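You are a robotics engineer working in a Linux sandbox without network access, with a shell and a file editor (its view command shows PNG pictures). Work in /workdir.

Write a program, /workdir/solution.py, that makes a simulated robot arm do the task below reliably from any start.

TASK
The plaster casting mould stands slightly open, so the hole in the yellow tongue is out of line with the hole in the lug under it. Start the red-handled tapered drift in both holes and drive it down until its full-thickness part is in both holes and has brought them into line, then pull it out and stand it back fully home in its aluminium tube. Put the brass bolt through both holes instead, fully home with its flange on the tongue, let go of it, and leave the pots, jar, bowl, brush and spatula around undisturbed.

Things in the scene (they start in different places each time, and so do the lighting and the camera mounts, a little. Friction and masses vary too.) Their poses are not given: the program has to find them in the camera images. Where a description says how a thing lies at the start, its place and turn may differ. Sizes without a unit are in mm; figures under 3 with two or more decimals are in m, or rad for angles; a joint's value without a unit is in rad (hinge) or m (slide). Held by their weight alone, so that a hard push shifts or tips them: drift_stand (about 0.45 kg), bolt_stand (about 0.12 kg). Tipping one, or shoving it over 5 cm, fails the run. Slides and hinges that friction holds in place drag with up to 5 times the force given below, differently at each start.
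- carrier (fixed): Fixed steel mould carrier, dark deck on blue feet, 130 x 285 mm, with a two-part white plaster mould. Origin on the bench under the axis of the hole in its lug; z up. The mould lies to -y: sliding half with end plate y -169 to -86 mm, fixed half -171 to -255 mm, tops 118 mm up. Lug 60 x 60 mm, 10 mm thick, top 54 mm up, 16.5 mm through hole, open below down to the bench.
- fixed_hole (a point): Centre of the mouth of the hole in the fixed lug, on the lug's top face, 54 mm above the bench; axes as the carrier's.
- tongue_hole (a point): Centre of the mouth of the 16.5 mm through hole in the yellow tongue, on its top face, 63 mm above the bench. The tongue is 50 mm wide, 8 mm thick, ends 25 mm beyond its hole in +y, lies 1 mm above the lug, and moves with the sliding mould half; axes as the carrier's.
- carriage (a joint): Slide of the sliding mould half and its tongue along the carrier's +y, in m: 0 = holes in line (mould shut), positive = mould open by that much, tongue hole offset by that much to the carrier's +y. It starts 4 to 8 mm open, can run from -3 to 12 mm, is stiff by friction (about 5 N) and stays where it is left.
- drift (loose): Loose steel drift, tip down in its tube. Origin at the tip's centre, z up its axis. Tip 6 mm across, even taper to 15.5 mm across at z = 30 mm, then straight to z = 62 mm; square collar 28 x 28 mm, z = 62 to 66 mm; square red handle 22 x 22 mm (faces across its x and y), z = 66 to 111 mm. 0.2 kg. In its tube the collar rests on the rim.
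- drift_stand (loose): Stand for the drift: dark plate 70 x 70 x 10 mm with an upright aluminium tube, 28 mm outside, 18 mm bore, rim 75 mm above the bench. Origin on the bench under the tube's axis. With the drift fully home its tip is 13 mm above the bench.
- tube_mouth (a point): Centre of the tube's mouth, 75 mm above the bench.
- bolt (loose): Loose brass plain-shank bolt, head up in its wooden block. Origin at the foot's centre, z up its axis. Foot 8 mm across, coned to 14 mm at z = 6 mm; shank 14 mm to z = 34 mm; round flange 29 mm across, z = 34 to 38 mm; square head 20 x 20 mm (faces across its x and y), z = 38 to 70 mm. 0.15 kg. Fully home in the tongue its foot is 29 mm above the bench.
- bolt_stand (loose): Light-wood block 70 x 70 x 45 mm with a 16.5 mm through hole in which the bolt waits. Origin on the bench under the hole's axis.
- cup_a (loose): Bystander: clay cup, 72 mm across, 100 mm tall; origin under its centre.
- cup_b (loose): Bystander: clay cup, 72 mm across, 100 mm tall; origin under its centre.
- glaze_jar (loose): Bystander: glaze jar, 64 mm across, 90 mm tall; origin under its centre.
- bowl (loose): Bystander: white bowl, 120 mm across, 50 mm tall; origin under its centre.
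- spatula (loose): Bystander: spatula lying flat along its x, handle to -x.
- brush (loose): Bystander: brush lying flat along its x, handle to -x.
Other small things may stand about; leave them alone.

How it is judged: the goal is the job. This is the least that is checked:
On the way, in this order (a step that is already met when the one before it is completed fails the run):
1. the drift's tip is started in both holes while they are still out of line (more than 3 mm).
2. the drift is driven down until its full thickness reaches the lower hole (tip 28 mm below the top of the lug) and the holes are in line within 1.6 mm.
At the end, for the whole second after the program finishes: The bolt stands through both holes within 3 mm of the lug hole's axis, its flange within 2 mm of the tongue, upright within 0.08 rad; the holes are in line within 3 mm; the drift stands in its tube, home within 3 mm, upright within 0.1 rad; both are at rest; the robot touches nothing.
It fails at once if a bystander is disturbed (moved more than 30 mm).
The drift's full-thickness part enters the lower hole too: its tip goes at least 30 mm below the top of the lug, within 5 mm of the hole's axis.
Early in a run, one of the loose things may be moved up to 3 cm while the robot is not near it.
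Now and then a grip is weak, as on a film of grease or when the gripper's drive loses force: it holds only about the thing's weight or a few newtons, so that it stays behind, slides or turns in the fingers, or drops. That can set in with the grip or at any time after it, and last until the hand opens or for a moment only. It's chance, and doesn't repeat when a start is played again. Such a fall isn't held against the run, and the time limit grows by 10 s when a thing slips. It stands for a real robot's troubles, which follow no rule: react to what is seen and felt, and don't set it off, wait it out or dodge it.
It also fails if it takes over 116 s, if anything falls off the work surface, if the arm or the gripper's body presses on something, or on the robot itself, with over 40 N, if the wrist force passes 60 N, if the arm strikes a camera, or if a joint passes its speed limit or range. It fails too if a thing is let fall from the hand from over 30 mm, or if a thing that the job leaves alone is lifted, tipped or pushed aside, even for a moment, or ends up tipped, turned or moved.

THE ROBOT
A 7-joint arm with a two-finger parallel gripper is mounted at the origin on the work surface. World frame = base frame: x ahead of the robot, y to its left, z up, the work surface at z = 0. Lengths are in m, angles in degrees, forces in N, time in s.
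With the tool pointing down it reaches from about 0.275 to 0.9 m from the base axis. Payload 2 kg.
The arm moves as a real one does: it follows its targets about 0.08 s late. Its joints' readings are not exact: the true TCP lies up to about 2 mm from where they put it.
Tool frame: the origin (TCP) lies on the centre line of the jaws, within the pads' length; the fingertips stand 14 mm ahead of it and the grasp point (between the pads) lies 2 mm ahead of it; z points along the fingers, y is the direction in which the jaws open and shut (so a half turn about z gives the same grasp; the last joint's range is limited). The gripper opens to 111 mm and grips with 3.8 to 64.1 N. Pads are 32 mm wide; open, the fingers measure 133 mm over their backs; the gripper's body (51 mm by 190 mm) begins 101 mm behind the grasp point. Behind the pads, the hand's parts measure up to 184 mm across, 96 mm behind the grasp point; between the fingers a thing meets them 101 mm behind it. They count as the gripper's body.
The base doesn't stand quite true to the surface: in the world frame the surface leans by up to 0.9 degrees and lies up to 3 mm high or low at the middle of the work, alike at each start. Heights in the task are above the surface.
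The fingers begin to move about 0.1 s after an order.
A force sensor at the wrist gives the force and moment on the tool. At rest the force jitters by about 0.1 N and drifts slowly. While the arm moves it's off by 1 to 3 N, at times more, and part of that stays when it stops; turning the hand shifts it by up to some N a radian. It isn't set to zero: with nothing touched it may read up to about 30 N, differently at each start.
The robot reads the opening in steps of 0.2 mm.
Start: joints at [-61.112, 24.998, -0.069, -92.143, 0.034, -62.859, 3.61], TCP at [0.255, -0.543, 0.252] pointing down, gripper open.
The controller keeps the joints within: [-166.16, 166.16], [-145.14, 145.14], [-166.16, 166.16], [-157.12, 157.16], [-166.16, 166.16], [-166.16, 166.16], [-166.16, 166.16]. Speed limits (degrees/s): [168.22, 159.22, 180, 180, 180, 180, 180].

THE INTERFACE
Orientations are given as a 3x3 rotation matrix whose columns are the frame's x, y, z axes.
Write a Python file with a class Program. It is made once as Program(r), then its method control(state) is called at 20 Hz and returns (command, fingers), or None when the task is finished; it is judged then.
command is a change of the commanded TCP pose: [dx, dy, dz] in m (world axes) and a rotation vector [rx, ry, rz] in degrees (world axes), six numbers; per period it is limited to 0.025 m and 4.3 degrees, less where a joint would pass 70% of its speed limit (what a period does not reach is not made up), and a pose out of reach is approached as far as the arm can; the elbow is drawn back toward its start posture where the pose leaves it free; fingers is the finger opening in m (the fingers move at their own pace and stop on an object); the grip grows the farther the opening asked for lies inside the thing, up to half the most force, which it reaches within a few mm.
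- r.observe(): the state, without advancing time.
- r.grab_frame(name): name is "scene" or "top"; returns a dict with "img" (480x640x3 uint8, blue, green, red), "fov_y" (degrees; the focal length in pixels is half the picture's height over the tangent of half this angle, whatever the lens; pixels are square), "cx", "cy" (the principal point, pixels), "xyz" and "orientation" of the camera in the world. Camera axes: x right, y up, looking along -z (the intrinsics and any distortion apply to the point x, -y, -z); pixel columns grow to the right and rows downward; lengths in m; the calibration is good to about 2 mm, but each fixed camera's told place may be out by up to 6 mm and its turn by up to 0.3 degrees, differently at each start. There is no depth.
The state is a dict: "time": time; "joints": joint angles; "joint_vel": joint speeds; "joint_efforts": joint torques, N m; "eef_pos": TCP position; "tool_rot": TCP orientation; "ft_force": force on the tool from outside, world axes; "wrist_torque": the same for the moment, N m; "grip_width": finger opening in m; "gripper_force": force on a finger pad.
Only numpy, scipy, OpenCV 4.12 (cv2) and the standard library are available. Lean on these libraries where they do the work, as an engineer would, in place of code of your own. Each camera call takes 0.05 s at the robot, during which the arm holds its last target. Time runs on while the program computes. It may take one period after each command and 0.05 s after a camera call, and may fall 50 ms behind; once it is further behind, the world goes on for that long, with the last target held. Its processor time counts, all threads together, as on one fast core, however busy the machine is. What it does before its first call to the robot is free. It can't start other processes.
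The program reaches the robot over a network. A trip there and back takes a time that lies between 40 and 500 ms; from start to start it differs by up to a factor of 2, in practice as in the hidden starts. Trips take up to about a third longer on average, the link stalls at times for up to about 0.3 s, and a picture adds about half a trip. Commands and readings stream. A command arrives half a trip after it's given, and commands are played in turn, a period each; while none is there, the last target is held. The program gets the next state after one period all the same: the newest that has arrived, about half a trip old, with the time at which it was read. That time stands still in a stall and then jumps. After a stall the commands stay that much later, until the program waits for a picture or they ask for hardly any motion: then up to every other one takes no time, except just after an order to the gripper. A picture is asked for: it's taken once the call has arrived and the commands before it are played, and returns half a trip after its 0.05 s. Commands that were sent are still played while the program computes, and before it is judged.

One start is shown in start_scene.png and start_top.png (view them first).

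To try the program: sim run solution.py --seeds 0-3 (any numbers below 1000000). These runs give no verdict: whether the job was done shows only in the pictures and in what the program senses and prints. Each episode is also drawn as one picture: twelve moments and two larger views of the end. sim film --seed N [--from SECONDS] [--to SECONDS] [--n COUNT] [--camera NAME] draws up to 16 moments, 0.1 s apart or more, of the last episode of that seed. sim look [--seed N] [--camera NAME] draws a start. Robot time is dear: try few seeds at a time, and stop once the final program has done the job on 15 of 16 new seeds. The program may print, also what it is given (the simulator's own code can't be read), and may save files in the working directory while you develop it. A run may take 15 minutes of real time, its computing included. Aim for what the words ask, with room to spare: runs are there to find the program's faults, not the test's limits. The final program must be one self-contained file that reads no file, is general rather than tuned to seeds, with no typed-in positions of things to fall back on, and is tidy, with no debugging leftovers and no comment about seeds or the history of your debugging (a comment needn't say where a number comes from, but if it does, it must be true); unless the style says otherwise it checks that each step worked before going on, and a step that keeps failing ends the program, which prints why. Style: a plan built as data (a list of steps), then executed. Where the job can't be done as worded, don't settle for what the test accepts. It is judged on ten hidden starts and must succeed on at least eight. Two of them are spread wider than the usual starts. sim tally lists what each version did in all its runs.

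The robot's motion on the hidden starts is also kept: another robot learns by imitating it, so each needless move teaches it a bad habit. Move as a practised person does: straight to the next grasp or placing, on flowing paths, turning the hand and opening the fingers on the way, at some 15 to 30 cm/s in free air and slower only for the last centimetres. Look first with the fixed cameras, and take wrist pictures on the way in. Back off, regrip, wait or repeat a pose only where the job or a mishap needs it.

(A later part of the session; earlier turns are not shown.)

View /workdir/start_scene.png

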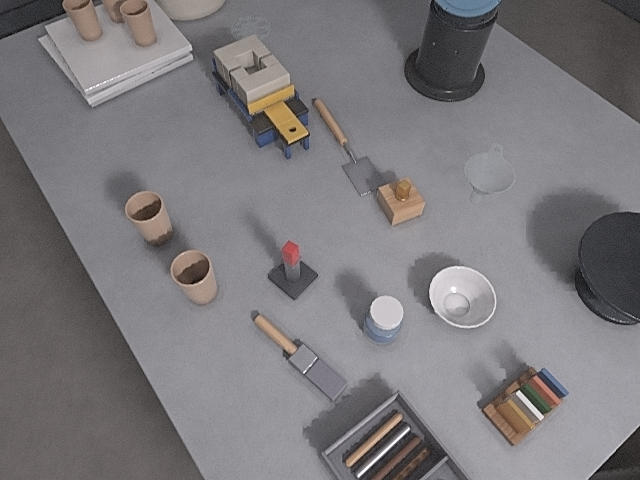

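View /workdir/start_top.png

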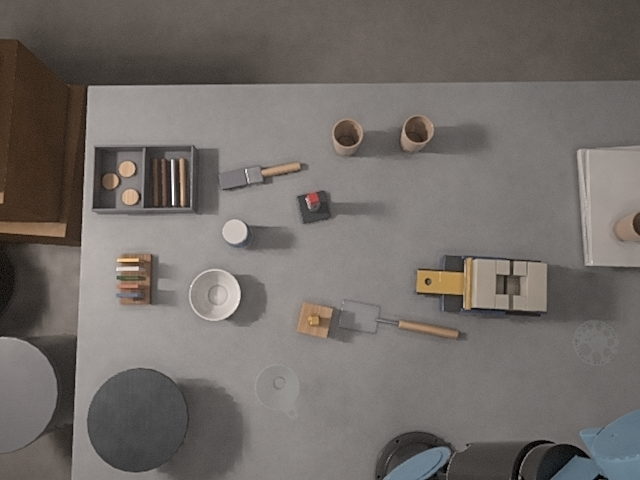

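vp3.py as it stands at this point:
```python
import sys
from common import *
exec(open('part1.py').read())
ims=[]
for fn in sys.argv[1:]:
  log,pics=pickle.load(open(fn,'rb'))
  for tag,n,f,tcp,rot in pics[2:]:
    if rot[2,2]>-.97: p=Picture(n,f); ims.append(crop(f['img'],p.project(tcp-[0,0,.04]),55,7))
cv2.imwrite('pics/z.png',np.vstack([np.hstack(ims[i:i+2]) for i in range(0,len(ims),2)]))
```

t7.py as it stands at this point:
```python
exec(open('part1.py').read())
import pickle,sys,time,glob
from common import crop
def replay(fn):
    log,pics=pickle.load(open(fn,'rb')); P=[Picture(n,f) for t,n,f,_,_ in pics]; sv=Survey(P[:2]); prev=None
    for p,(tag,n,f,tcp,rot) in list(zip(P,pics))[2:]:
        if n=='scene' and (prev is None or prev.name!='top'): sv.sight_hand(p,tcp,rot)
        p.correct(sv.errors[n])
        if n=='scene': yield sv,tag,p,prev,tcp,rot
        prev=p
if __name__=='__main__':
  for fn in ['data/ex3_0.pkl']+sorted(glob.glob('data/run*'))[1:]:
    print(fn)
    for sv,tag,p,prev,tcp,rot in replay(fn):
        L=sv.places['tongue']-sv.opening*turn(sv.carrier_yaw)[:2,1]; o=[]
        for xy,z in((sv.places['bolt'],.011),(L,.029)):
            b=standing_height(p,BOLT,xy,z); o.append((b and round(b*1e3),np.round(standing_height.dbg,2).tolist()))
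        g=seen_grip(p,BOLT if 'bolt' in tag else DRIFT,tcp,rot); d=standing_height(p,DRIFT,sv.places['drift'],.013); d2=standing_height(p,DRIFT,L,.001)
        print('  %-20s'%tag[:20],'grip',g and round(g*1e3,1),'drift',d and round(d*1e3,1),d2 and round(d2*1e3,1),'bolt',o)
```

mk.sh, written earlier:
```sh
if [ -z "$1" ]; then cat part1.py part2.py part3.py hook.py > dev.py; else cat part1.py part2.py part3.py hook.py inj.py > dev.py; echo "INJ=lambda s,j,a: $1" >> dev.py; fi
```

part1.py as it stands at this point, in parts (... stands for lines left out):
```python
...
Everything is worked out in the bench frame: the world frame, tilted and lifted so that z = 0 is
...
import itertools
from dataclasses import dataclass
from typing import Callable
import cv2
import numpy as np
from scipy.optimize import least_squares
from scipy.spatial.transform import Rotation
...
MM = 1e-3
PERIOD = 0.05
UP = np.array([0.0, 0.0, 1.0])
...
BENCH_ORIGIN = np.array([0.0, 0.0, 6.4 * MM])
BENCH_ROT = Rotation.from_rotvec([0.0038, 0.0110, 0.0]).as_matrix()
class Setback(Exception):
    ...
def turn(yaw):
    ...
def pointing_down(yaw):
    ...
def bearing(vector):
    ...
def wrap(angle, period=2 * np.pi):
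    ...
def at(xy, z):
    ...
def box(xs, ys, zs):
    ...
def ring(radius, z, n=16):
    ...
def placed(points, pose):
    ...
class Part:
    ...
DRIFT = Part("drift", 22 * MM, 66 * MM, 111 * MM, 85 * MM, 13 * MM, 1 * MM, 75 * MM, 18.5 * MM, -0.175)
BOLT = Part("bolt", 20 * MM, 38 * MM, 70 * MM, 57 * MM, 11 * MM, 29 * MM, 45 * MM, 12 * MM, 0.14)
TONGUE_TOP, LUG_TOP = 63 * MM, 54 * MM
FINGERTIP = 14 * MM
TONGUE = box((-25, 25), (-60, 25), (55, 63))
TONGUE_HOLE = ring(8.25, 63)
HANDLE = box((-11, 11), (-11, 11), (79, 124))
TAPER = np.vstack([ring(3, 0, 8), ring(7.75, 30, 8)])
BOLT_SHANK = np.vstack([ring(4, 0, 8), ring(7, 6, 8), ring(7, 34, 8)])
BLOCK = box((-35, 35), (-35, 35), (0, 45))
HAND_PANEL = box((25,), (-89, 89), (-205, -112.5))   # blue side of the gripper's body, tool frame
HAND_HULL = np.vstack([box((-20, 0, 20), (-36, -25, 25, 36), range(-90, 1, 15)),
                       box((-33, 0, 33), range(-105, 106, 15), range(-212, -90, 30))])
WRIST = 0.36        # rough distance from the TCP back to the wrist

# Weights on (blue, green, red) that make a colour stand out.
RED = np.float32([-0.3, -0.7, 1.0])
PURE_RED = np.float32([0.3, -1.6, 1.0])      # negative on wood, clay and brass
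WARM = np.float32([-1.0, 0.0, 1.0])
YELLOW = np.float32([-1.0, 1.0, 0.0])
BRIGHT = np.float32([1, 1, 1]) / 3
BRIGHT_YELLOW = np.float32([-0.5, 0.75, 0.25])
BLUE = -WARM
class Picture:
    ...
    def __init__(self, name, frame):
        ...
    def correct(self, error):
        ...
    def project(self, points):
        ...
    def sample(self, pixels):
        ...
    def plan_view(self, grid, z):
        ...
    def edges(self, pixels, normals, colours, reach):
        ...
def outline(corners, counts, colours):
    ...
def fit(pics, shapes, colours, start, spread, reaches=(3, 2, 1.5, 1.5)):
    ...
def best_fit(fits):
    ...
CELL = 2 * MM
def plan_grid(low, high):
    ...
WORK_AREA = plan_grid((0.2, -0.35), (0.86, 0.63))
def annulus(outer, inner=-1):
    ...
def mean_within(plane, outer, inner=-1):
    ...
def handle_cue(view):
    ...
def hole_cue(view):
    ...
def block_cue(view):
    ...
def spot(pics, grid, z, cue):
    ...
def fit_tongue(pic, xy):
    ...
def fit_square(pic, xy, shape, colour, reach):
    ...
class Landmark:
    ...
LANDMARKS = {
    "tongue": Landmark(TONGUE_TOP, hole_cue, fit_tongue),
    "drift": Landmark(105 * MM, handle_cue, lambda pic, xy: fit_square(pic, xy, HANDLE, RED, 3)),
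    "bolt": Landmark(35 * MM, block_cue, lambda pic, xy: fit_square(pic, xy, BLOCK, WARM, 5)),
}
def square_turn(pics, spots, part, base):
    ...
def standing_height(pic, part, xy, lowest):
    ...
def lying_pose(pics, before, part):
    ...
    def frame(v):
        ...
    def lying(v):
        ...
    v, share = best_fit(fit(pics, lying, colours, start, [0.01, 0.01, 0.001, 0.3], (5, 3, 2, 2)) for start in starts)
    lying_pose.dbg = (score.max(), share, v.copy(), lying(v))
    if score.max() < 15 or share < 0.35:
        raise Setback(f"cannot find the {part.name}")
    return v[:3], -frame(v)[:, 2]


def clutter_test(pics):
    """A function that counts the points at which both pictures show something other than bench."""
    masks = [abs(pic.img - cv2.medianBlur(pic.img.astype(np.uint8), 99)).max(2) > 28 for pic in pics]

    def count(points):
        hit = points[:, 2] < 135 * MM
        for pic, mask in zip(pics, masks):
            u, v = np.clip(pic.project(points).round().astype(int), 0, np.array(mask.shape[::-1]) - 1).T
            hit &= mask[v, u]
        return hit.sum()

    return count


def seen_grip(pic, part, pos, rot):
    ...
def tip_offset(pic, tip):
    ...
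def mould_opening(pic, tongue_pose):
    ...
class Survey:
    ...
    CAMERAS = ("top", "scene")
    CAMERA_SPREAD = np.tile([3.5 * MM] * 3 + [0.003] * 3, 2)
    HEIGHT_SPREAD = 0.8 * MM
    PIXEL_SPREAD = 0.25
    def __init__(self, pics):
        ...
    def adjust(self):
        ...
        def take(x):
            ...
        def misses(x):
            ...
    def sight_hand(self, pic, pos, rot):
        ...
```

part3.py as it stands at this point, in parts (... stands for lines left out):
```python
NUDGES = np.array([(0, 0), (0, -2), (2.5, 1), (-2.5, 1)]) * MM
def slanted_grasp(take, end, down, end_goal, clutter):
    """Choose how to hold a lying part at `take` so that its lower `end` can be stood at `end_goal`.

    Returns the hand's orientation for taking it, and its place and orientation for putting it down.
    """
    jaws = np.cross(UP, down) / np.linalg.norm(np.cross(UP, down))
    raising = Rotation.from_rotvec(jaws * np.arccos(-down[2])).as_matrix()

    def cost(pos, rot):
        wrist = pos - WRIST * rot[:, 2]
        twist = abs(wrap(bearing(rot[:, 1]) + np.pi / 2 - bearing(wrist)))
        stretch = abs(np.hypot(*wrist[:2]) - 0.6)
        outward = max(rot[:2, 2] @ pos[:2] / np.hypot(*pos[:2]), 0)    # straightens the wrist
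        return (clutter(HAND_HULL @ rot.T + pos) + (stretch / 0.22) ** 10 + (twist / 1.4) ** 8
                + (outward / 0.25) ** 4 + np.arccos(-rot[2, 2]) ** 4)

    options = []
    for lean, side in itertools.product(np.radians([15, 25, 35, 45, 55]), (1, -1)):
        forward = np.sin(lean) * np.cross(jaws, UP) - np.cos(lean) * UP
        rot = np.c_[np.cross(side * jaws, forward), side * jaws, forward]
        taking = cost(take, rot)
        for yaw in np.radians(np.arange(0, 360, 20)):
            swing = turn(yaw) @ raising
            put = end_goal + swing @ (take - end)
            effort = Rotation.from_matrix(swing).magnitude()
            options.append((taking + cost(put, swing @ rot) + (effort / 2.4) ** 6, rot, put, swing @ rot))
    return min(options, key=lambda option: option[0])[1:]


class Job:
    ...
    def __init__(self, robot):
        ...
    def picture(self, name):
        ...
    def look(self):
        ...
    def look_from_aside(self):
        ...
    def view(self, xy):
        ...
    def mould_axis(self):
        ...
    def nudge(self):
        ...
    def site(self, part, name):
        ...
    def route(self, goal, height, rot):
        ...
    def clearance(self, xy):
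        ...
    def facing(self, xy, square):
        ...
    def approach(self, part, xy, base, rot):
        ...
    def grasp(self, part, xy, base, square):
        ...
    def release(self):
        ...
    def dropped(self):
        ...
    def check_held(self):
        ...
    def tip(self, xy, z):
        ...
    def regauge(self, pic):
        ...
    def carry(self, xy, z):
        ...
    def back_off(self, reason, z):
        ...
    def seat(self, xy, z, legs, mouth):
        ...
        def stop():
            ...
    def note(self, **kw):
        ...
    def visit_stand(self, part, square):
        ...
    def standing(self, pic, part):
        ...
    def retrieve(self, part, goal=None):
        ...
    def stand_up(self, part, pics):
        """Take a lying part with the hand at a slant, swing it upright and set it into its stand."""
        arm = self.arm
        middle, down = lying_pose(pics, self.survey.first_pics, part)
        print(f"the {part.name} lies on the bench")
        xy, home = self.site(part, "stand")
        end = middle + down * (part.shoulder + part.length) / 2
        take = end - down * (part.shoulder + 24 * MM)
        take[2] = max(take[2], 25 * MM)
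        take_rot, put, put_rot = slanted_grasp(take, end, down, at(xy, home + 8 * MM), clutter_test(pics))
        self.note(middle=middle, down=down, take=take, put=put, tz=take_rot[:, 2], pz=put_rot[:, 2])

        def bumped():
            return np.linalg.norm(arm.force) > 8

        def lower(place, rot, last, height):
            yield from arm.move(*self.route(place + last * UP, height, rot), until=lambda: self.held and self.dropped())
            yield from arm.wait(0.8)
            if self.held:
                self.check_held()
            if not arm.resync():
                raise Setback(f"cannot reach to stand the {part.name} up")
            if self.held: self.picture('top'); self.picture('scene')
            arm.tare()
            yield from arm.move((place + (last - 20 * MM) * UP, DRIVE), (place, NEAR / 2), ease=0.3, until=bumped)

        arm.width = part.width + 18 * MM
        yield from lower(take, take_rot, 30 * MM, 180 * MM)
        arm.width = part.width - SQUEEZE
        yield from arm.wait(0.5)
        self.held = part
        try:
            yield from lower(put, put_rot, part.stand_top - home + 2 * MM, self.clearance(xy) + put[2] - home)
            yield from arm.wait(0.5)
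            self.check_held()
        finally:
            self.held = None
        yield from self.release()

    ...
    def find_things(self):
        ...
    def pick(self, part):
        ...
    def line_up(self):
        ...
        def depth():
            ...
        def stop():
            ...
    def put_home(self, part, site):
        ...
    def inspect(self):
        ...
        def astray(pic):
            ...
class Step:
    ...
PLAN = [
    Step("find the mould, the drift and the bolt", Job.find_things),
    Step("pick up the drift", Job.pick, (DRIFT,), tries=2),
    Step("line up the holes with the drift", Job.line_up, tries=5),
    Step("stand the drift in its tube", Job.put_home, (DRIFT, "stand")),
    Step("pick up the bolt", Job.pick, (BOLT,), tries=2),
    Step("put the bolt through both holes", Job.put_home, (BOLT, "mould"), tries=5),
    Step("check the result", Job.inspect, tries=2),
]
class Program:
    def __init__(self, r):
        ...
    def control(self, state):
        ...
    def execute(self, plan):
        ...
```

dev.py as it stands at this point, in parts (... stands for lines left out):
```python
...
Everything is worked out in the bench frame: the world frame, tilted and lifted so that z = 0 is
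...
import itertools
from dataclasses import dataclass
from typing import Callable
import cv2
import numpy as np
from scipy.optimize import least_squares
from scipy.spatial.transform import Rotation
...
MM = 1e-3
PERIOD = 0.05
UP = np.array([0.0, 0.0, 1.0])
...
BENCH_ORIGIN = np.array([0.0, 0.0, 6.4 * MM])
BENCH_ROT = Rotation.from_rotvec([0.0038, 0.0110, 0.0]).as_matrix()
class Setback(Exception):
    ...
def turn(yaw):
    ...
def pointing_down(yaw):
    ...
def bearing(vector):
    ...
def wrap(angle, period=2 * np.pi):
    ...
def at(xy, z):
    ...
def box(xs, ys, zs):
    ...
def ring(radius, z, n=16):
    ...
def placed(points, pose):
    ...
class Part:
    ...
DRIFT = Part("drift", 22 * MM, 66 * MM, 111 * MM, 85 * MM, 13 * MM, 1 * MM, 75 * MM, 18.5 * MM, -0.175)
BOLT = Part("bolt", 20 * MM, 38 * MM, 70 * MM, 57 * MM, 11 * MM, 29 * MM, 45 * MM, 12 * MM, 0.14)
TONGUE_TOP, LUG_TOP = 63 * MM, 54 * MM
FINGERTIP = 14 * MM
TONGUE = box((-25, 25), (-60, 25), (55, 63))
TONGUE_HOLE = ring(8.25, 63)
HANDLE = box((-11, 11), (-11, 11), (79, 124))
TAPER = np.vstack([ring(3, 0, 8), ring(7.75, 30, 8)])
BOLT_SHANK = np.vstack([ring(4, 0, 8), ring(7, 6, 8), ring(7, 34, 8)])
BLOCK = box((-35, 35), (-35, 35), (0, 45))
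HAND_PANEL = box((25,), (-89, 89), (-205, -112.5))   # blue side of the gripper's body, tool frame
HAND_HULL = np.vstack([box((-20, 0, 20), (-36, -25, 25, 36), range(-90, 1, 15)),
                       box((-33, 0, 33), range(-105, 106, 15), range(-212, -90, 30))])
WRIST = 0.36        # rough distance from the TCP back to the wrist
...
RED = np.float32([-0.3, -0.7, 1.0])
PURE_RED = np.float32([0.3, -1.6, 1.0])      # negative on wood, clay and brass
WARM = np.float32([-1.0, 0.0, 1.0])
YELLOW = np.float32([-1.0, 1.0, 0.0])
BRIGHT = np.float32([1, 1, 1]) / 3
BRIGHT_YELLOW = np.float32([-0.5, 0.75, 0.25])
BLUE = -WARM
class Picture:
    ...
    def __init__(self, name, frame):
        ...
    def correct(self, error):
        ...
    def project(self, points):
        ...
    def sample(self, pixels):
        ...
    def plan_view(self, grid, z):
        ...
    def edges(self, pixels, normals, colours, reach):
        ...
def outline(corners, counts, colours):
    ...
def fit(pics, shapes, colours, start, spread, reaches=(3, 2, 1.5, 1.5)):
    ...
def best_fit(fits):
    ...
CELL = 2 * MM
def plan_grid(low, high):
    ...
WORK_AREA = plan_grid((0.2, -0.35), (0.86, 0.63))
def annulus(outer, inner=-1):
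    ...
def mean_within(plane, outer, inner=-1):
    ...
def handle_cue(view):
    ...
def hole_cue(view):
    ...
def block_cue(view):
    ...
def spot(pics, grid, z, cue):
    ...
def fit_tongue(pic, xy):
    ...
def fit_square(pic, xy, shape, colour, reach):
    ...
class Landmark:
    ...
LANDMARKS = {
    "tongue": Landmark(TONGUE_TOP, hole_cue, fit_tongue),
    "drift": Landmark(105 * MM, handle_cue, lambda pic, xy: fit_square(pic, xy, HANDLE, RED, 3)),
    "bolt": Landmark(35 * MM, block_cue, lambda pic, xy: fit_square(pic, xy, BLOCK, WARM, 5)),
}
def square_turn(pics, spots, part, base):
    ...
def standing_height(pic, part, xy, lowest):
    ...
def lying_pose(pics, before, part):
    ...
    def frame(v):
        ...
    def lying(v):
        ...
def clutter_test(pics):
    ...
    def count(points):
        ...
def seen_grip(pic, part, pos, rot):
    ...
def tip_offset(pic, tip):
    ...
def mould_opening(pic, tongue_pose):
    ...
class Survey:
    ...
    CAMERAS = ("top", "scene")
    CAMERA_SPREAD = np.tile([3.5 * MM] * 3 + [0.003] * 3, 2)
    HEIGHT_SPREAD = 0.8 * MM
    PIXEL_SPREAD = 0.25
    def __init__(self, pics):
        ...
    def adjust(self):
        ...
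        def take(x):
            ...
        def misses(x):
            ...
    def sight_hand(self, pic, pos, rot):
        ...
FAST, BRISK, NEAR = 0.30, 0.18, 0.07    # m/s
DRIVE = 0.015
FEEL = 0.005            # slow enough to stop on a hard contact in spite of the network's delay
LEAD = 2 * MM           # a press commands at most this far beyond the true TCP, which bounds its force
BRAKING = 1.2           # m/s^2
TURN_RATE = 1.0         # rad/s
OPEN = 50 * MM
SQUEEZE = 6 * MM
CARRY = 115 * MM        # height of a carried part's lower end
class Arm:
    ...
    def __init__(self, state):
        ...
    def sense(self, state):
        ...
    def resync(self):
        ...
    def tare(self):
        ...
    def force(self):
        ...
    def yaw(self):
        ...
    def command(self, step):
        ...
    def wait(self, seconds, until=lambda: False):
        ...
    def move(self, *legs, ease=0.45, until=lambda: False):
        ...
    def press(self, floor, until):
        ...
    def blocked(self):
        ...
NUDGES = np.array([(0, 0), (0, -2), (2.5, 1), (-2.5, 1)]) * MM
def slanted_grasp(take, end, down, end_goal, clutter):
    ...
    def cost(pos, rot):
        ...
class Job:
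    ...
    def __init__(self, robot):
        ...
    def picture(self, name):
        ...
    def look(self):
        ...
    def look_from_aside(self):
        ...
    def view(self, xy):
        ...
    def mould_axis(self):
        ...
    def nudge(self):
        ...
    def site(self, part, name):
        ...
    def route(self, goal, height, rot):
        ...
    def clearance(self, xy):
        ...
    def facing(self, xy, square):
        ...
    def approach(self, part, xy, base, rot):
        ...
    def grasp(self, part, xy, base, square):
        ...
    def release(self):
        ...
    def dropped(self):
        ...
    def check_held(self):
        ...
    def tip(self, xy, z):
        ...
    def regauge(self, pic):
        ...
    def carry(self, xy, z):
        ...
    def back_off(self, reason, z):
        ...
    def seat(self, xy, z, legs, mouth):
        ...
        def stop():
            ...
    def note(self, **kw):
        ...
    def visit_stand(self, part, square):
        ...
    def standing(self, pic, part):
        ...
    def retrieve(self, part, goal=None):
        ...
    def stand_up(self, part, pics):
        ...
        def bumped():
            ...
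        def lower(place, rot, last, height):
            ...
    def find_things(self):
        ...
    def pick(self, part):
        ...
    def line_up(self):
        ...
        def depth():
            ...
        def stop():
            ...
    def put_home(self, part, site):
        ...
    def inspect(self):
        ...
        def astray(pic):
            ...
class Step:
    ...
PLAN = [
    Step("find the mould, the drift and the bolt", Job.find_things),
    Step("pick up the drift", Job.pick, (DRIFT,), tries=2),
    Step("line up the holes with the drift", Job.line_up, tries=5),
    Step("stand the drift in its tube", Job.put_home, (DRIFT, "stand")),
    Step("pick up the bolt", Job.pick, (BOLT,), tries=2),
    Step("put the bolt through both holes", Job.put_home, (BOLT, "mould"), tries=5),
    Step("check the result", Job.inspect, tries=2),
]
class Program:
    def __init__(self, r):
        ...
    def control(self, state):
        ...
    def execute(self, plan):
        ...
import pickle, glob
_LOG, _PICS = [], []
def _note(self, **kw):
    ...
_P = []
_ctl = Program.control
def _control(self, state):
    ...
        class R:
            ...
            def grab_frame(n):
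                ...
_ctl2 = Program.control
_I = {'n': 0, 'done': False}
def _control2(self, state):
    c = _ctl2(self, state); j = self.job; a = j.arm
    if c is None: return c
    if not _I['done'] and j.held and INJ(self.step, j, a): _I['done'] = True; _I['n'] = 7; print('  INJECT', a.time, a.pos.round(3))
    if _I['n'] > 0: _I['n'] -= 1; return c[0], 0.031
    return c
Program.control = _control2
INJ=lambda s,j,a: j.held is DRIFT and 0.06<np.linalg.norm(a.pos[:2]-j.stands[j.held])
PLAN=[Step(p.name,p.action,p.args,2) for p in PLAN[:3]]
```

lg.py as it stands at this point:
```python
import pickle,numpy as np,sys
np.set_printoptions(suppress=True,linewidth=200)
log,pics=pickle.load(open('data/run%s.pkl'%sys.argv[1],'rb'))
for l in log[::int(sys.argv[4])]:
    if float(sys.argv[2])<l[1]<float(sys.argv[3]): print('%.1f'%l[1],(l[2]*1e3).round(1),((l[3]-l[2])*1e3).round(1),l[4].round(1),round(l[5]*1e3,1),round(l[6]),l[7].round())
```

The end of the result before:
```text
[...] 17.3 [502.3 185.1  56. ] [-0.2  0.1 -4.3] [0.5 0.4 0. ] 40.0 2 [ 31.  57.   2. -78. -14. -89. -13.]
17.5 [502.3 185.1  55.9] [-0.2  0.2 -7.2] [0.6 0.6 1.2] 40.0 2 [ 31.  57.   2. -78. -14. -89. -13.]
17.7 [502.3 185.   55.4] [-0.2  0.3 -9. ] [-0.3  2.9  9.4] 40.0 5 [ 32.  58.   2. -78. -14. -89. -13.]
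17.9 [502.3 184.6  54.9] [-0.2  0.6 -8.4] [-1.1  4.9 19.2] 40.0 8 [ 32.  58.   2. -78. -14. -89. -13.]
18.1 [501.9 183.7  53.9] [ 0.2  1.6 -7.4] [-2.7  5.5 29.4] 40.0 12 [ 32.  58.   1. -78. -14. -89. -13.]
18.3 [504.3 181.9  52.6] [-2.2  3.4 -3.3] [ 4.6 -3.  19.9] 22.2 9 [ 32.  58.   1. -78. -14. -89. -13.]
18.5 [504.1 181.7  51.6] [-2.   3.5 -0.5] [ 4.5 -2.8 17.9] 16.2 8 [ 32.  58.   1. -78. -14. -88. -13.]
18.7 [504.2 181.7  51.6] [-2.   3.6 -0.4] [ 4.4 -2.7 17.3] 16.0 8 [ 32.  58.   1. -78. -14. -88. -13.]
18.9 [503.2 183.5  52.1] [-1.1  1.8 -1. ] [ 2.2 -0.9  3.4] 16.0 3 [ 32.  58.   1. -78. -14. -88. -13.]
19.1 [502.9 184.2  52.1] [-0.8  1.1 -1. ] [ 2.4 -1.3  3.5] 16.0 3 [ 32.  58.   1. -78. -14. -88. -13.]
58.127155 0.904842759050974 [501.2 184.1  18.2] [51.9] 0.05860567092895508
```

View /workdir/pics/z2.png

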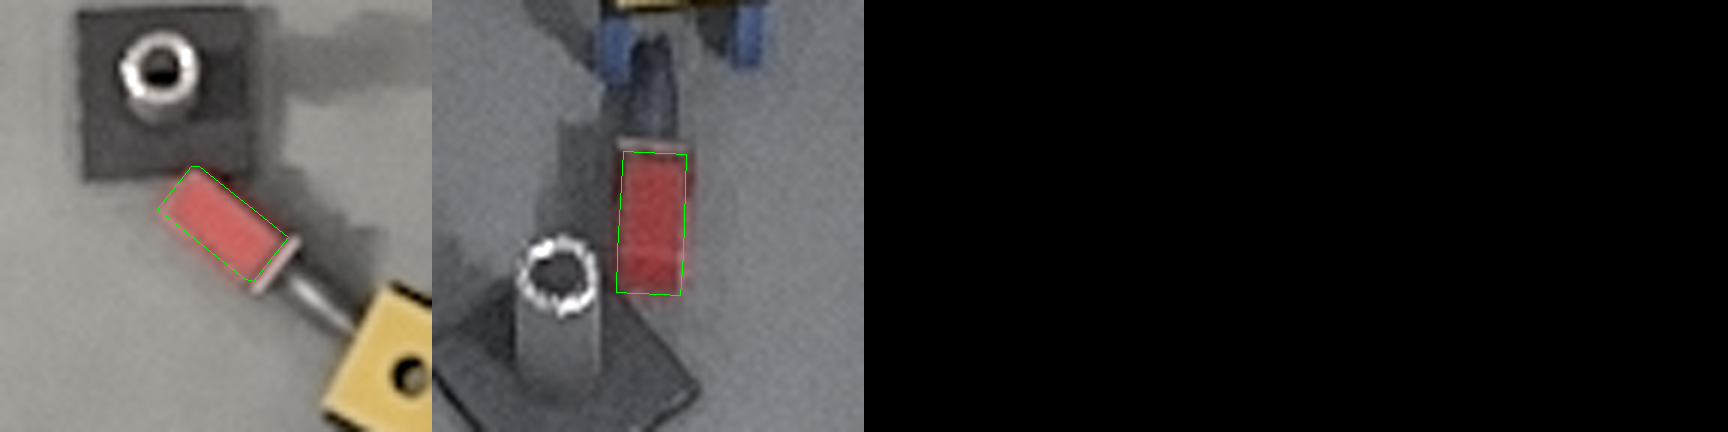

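```bash
cd /workdir; python3 - <<'E'
s=open('part1.py').read()
s=s.replace('''def clutter_test(pics):
    """A function that counts the points at which both pictures show something other than bench."""''','''def clutter_test(pics, tube):
    """A function that counts the points at which both pictures show something other than bench.

    The tube is as grey as the bench, so its place is given.
    """''').replace("        return hit.sum()","        at_tube = (np.linalg.norm(points[:, :2] - tube, axis=1) < 20 * MM) & (points[:, 2] < DRIFT.stand_top + 5 * MM)\n        return hit.sum() + 5 * at_tube.sum()")
s=s.replace("(-36, -25, 25, 36), range(-90, 1, 15))","(-33, -20, 20, 33), range(-90, 1, 10))")
open('part1.py','w').write(s)
s=open('part3.py').read()
s=s.replace("at(xy, home + 8 * MM), clutter_test(pics))","at(xy, home + 8 * MM),\n                                               clutter_test(pics, self.site(DRIFT, \"stand\")[0]))")
open('part3.py','w').write(s)
E
sh mk.sh "j.held is DRIFT and 0.08<np.linalg.norm(a.pos[:2]-j.stands[j.held])"; echo "PLAN=[Step(p.name,p.action,p.args,2) for p in PLAN[:3]]" >> dev.py;  sim run dev.py --seeds 4-5;python3 vp3.py data/run009.pkl data/run010.pkl
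```

View /workdir/pics/z.png

```text
seed 4: ran (44.03 s, 0.42 s of it while the program computed)
  peaks (forces smoothed over 0.04 s; joint_speed as a share of its limit): {'wrist_N': 8.09, 'joint_speed': 0.3}
  printed:
      5.7 pick up the drift {'relook': [-0.0, -0.3], 'share': 0.93697190284729}
      INJECT 8.0833 [0.563 0.296 0.2  ]
    9.4 s, line up the holes with the drift: the drift slipped out of the fingers
    the drift lies on the bench
      12.3 line up the holes with the drift {'middle': [415.5, 163.0, 18.4], 'down': [739.1, 650.7, -174.1], 'take': [414.4, 162.0, 25.0], 'put': [545.4, 389.3, 112.1], 'tz': [194.3, 171.0, -965.9], 'pz': [471.5, -773.8, -423.0]}
      31.1 line up the holes with the drift {'relook': [-0.4, 0.1], 'share': 0.9326082156463102}
      31.1 line up the holes with the drift {'site': 'stand', 'base': 13.0}
      36.0 line up the holes with the drift {'grip': 86.0}
      36.0 line up the holes with the drift {'lug': [622.0, -64.3], 'opening': 6.2}
      42.3 line up the holes with the drift {'found': [0.5, 0.4], 'force': [2.0, 4.8, 5.2], 'axis': [0.4, 0.9]}
    done after 42.4 s
    data/run010.pkl min pad N 1.0 weak ticks 2
seed 5: ran (41.55 s, 0.42 s of it while the program computed)
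  peaks (forces smoothed over 0.04 s; joint_speed as a share of its limit): {'wrist_N': 9.43, 'joint_speed': 0.7}
  printed:
      5.1 pick up the drift {'relook': [-0.4, 0.4], 'share': 0.9118437794751899}
      INJECT 7.3 [0.502 0.188 0.2  ]
    8.3 s, line up the holes with the drift: the drift slipped out of the fingers
    the drift lies on the bench
      12.2 line up the holes with the drift {'middle': [594.4, 92.9, 18.2], 'down': [-829.9, 530.0, -174.1], 'take': [595.7, 92.1, 25.0], 'put': [435.2, 257.0, 112.1], 'tz': [-218.1, 139.3, -965.9], 'pz': [763.7, -487.7, -423.0]}
      29.7 line up the holes with the drift {'relook': [-0.7, 0.8], 'share': 0.8133369961450266}
      29.7 line up the holes with the drift {'site': 'stand', 'base': 13.0}
      33.8 line up the holes with the drift {'grip': 85.5}
      33.8 line up the holes with the drift {'lug': [635.6, 41.0], 'opening': 4.2}
      39.8 line up the holes with the drift {'found': [0.8, 1.2], 'force': [-1.1, 5.5, 3.9], 'axis': [0.2, 1.0]}
    done after 39.9 s
    data/run009.pkl min pad N 11.7 weak ticks 1
seed 4 drawn, picture: /workdir/pics/film_26_4.png
seed 5 drawn, picture: /workdir/pics/film_26_5.png
2 run
```

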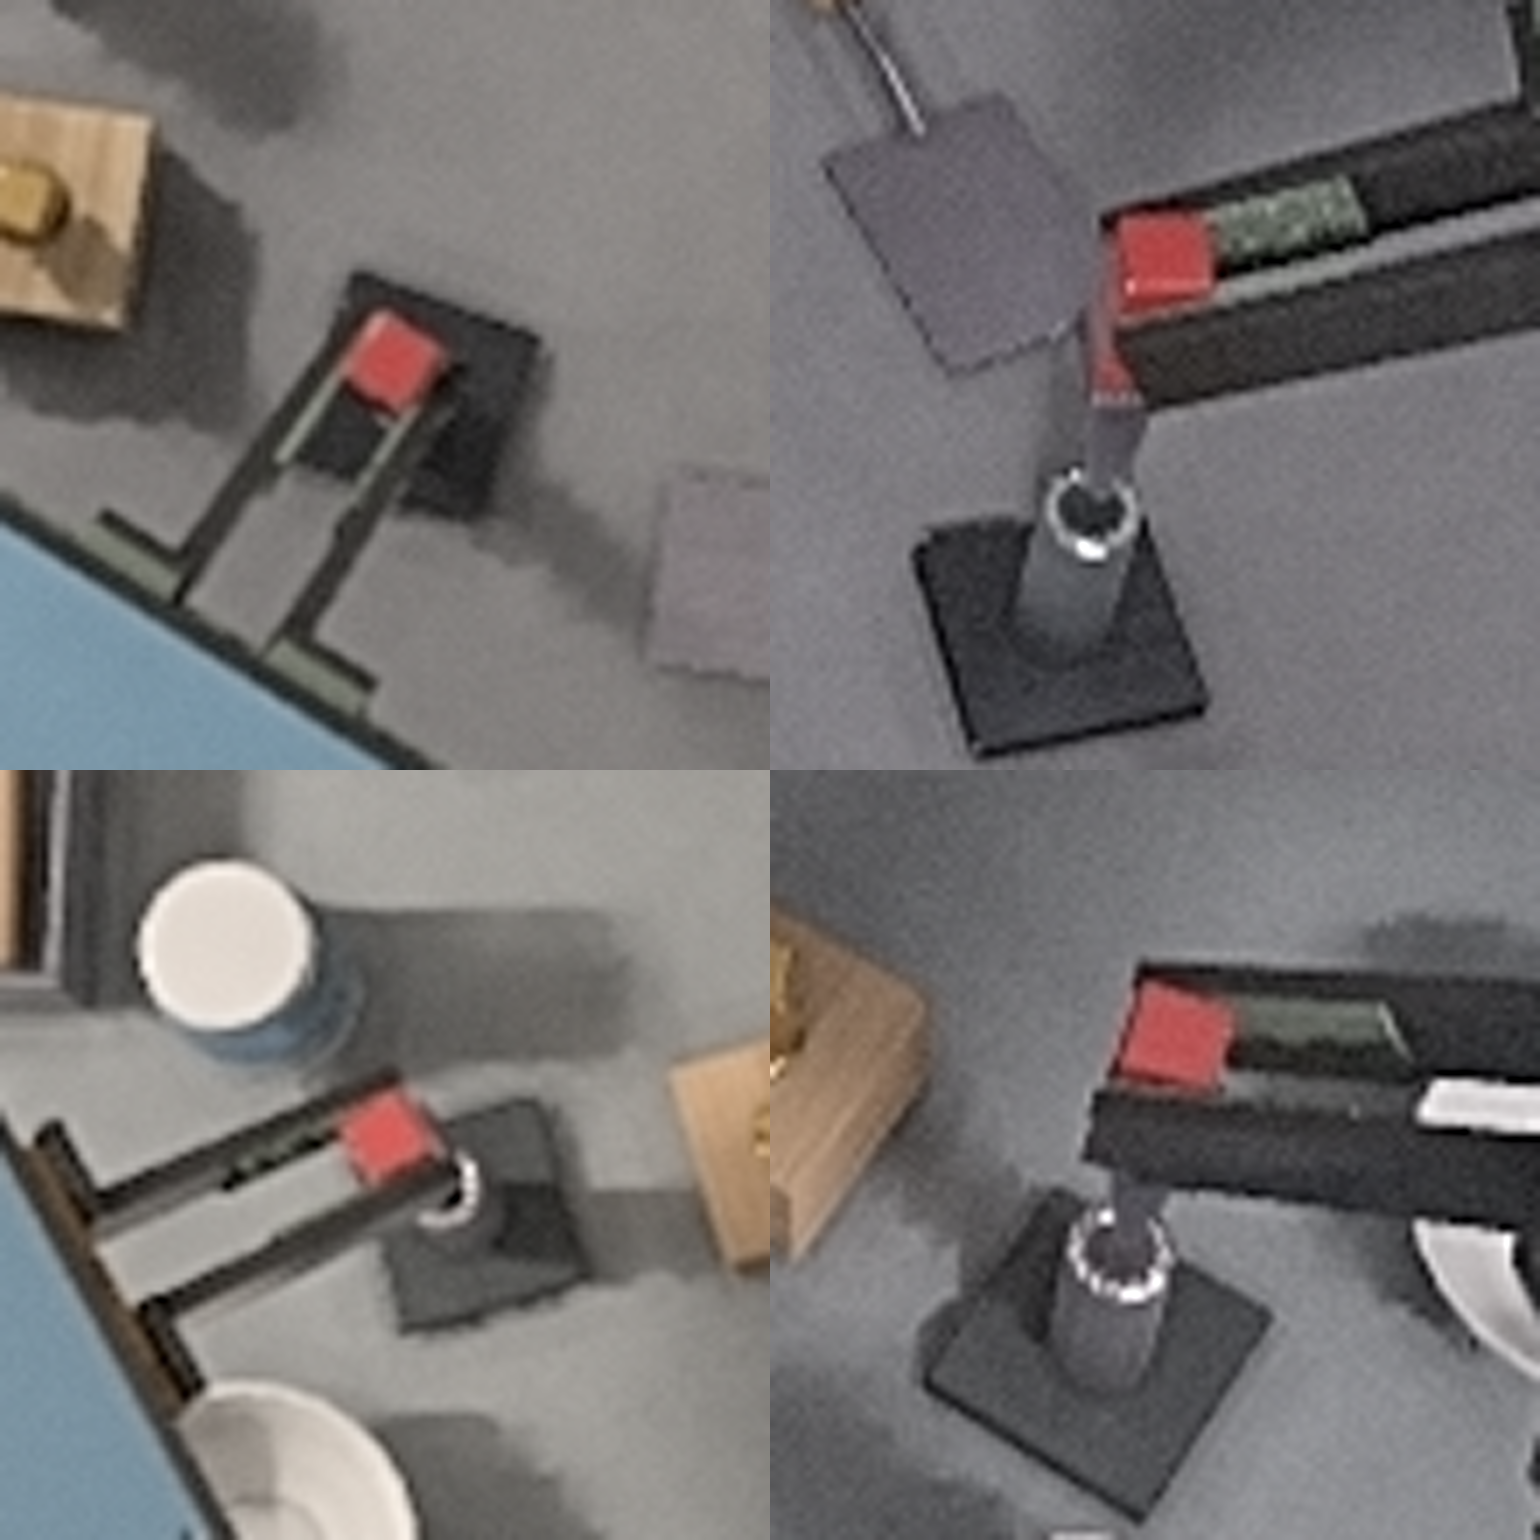

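```bash
cd /workdir; python3 - <<'E'
s=open('part1.py').read()
s=s.replace('''    masks = [abs(pic.img - cv2.medianBlur(pic.img.astype(np.uint8), 99)).max(2) > 28 for pic in pics]
''','''    masks = []
    for pic in pics:
        ratio = pic.img / (cv2.medianBlur(pic.img.astype(np.uint8), 151) + 1.0)
        tinted, brightness = ratio.max(2) > 1.3 * ratio.min(2), ratio.mean(2)
        masks.append(tinted | (brightness > 1.22) | (brightness < 0.5))
''')
open('part1.py','w').write(s)
E
cat > t9.py <<'E'
from t7 import *
exec(open('part2.py').read()); src=open('part3.py').read()
exec(src[:src.index('class Job')].replace("        return (clutter(","        cost.last=(clutter(HAND_HULL @ rot.T + pos),(stretch / 0.22) ** 10,(twist / 1.4) ** 8,(outward / 0.25) ** 4)\n        return (clutter(").replace("    return min(options","    o=min(options,key=lambda o:o[0]); cost(take,o[1]); a=cost.last; cost(o[2],o[3]); print(round(o[0],1),np.round(a,1),np.round(cost.last,1),'tilts',np.degrees(np.arccos([-o[1][2,2],-o[3][2,2]])).round(),o[3][:,2].round(2))\n    return min(options"))
ims=[]
for fn,part in (('004',DRIFT),('005',BOLT),('006',DRIFT),('007',BOLT),('008',DRIFT),('009',DRIFT),('010',DRIFT)):
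    for sv,tag,p,prev,tcp,rot in replay('data/run%s.pkl'%fn):
        if prev and prev.name=='top' and rot[2,2]<-.99:
            m,d=lying_pose([prev,p],sv.first_pics,part); end=m+d*(part.shoulder+part.length)/2; take=end-d*(part.shoulder+.024); take[2]=.025
            t0=time.time(); c=clutter_test([prev,p],sv.places['drift']); print(fn,end=' '); slanted_grasp(take,end,d,at(sv.places[part.name],part.in_stand+.008),c)
    if fn in('005','009','010'): ims.append(np.hstack([x.cell_contents for x in c.__closure__ if isinstance(x.cell_contents,list) and isinstance(x.cell_contents[0],np.ndarray)][0]))
cv2.imwrite('pics/z.png',np.vstack(ims).astype(np.uint8)*255)
E
python3 t9.py;  python3 lg.py 009 18 30 12
```

View /workdir/pics/z.png

```text
004 6.1 [0. 0. 0. 0.] [0.  0.  2.4 2.3] tilts [35. 45.] [ 0.52 -0.48 -0.71]
005 12.0 [0.  0.  0.  3.3] [4. 0. 0. 0.] tilts [25. 73.] [ 0.53 -0.79 -0.29]
006 5.7 [0. 0. 0. 0.] [0.  0.  1.9 3.2] tilts [35. 45.] [ 0.1   0.7  -0.71]
006 2.0 [0.  0.  0.1 0.1] [0.  0.  0.1 0. ] tilts [15. 65.] [ 0.21 -0.88 -0.42]
006 2.0 [0.  0.  0.1 0.1] [0.  0.  0.1 0. ] tilts [15. 65.] [ 0.21 -0.88 -0.42]
006 18.9 [4.  1.9 0.  0. ] [1.  0.  8.6 1.3] tilts [15. 65.] [-0.04  0.91 -0.42]
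006 19.8 [4.  1.9 0.  0. ] [2.  0.  8.5 1.3] tilts [15. 65.] [-0.04  0.91 -0.42]
006 7.7 [1.  0.1 0.  0. ] [1.  0.  4.3 0.7] tilts [35. 45.] [ 0.45 -0.54 -0.71]
006 7.7 [1.  0.1 0.  0. ] [1.  0.  4.2 0.7] tilts [35. 45.] [ 0.45 -0.54 -0.71]
007 44.7 [13.  0.  0.  0.] [ 5.   0.  21.9  0.2] tilts [15. 83.] [ 0.82 -0.55 -0.12]
007 9.6 [0. 0. 2. 0.] [3.  0.  0.1 0. ] tilts [15. 83.] [ 0.76 -0.64 -0.12]
008 26.4 [12.  0.  0.  0.] [3.  0.  8.1 1.5] tilts [15. 65.] [-0.03  0.91 -0.42]
009 57.9 [42.  0.  0.  0.] [0.  0.  6.9 7.2] tilts [15. 65.] [ 0.76 -0.49 -0.42]
010 7.5 [1.  2.5 0.  0.9] [1.  0.1 0.1 0. ] tilts [15. 65.] [ 0.47 -0.77 -0.42]
18.3 [595.4  92.   24.9] [ 0.3  0.1 27.3] [-0.1 -0.1 -1.6] 21.9 32 [  3.  46.   5. -90.   7. -56.  36.]
18.8 [594.9  92.1  66.7] [ 0.8  0.  93.4] [-1.1  1.  -1.6] 21.9 32 [  3.  43.   6. -90.   7. -60.  36.]
19.5 [596.   92.  190.9] [-34.7  35.5  23.3] [ 0.5  0.7 -1.3] 21.9 32 [  3.  35.   6. -85.   7. -72.  38.]
20.1 [545.6 143.  218.2] [-53.1  55.2  -4. ] [-2.3  0.2 -2.1] 21.9 32 [  26.   21.   -4. -106.   -9.  -48.   61.]
20.7 [475.3 217.6 217. ] [-39.5  38.8 -21.8] [-3.2  0.4 -4.8] 21.9 32 [  77.   29.  -31. -123.  -53.  -37.  128.]
21.3 [434.2 259.9 180.3] [ 1.  -2.8 -4.1] [-2.4  2.5 -6.3] 21.9 32 [  93.   48.  -33. -125.  -61.  -46.  156.]
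22.7 [435.1 257.  176.5] [ 0.1  0.  -0.6] [-0.2  0.2  0. ] 21.9 32 [  93.   49.  -33. -125.  -62.  -45.  157.]
23.3 [435.1 256.9 174.5] [ 0.1  0.2 -6.8] [-0.9  0.4 -0. ] 21.9 32 [  93.   49.  -33. -125.  -62.  -45.  157.]
23.9 [435.2 256.9 165.4] [ 0.   0.1 -6.7] [-0.2  0.1 -0.1] 21.9 32 [  92.   50.  -33. -125.  -62.  -45.  158.]
24.5 [435.2 257.  155.6] [  0.    0.  -14.4] [-0.5 -0.3 -0.1] 21.9 32 [  92.   52.  -32. -125.  -63.  -44.  160.]
25.0 [434.9 256.2 136.7] [  0.4   0.8 -16.6] [-0.2  0.   0.3] 21.9 32 [  92.   54.  -32. -125.  -63.  -42.  162.]
25.7 [435.2 256.9 114.5] [ 0.   0.1 -2.3] [ 0.1 -0.3  0.1] 21.9 32 [  93.   58.  -34. -124.  -63.  -39.  164.]
26.3 [435.1 257.2 112.5] [ 0.  -0.2 -0.3] [-0.5 -0.9 -0.2] 21.9 32 [  93.   58.  -34. -124.  -62.  -39.  164.]
26.9 [435.4 256.6 119.1] [-1.1 -0.9 40.2] [-0.1  0.4  1.2] 50.1 0 [  93.   58.  -34. -124.  -62.  -39.  163.]
27.4 [433.1 255.1 161.7] [-2.  -4.6 -0.3] [-0.  -0.8  2.1] 50.1 0 [  93.   45.  -38. -131.  -75.  -31.  152.]
28.1 [430.4 249.1 161.7] [-2.6 -3.8  1.6] [-1.5 -2.3  4.4] 50.1 0 [  82.   30.  -38. -135.  -86.  -16.  124.]
28.7 [428.2 244.4 162. ] [-3.  -3.5  2.9] [-0.5 -3.7  4.4] 50.1 0 [  48.   16.   -5. -132.  -42.  -21.   50.]
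29.9 [426.7 240.8 163.3] [  8.3   8.2 -10. ] [ 1.2 -4.3  5.6] 50.1 0 [  26.   16.   12. -121.  -10.  -38.   -5.]
```

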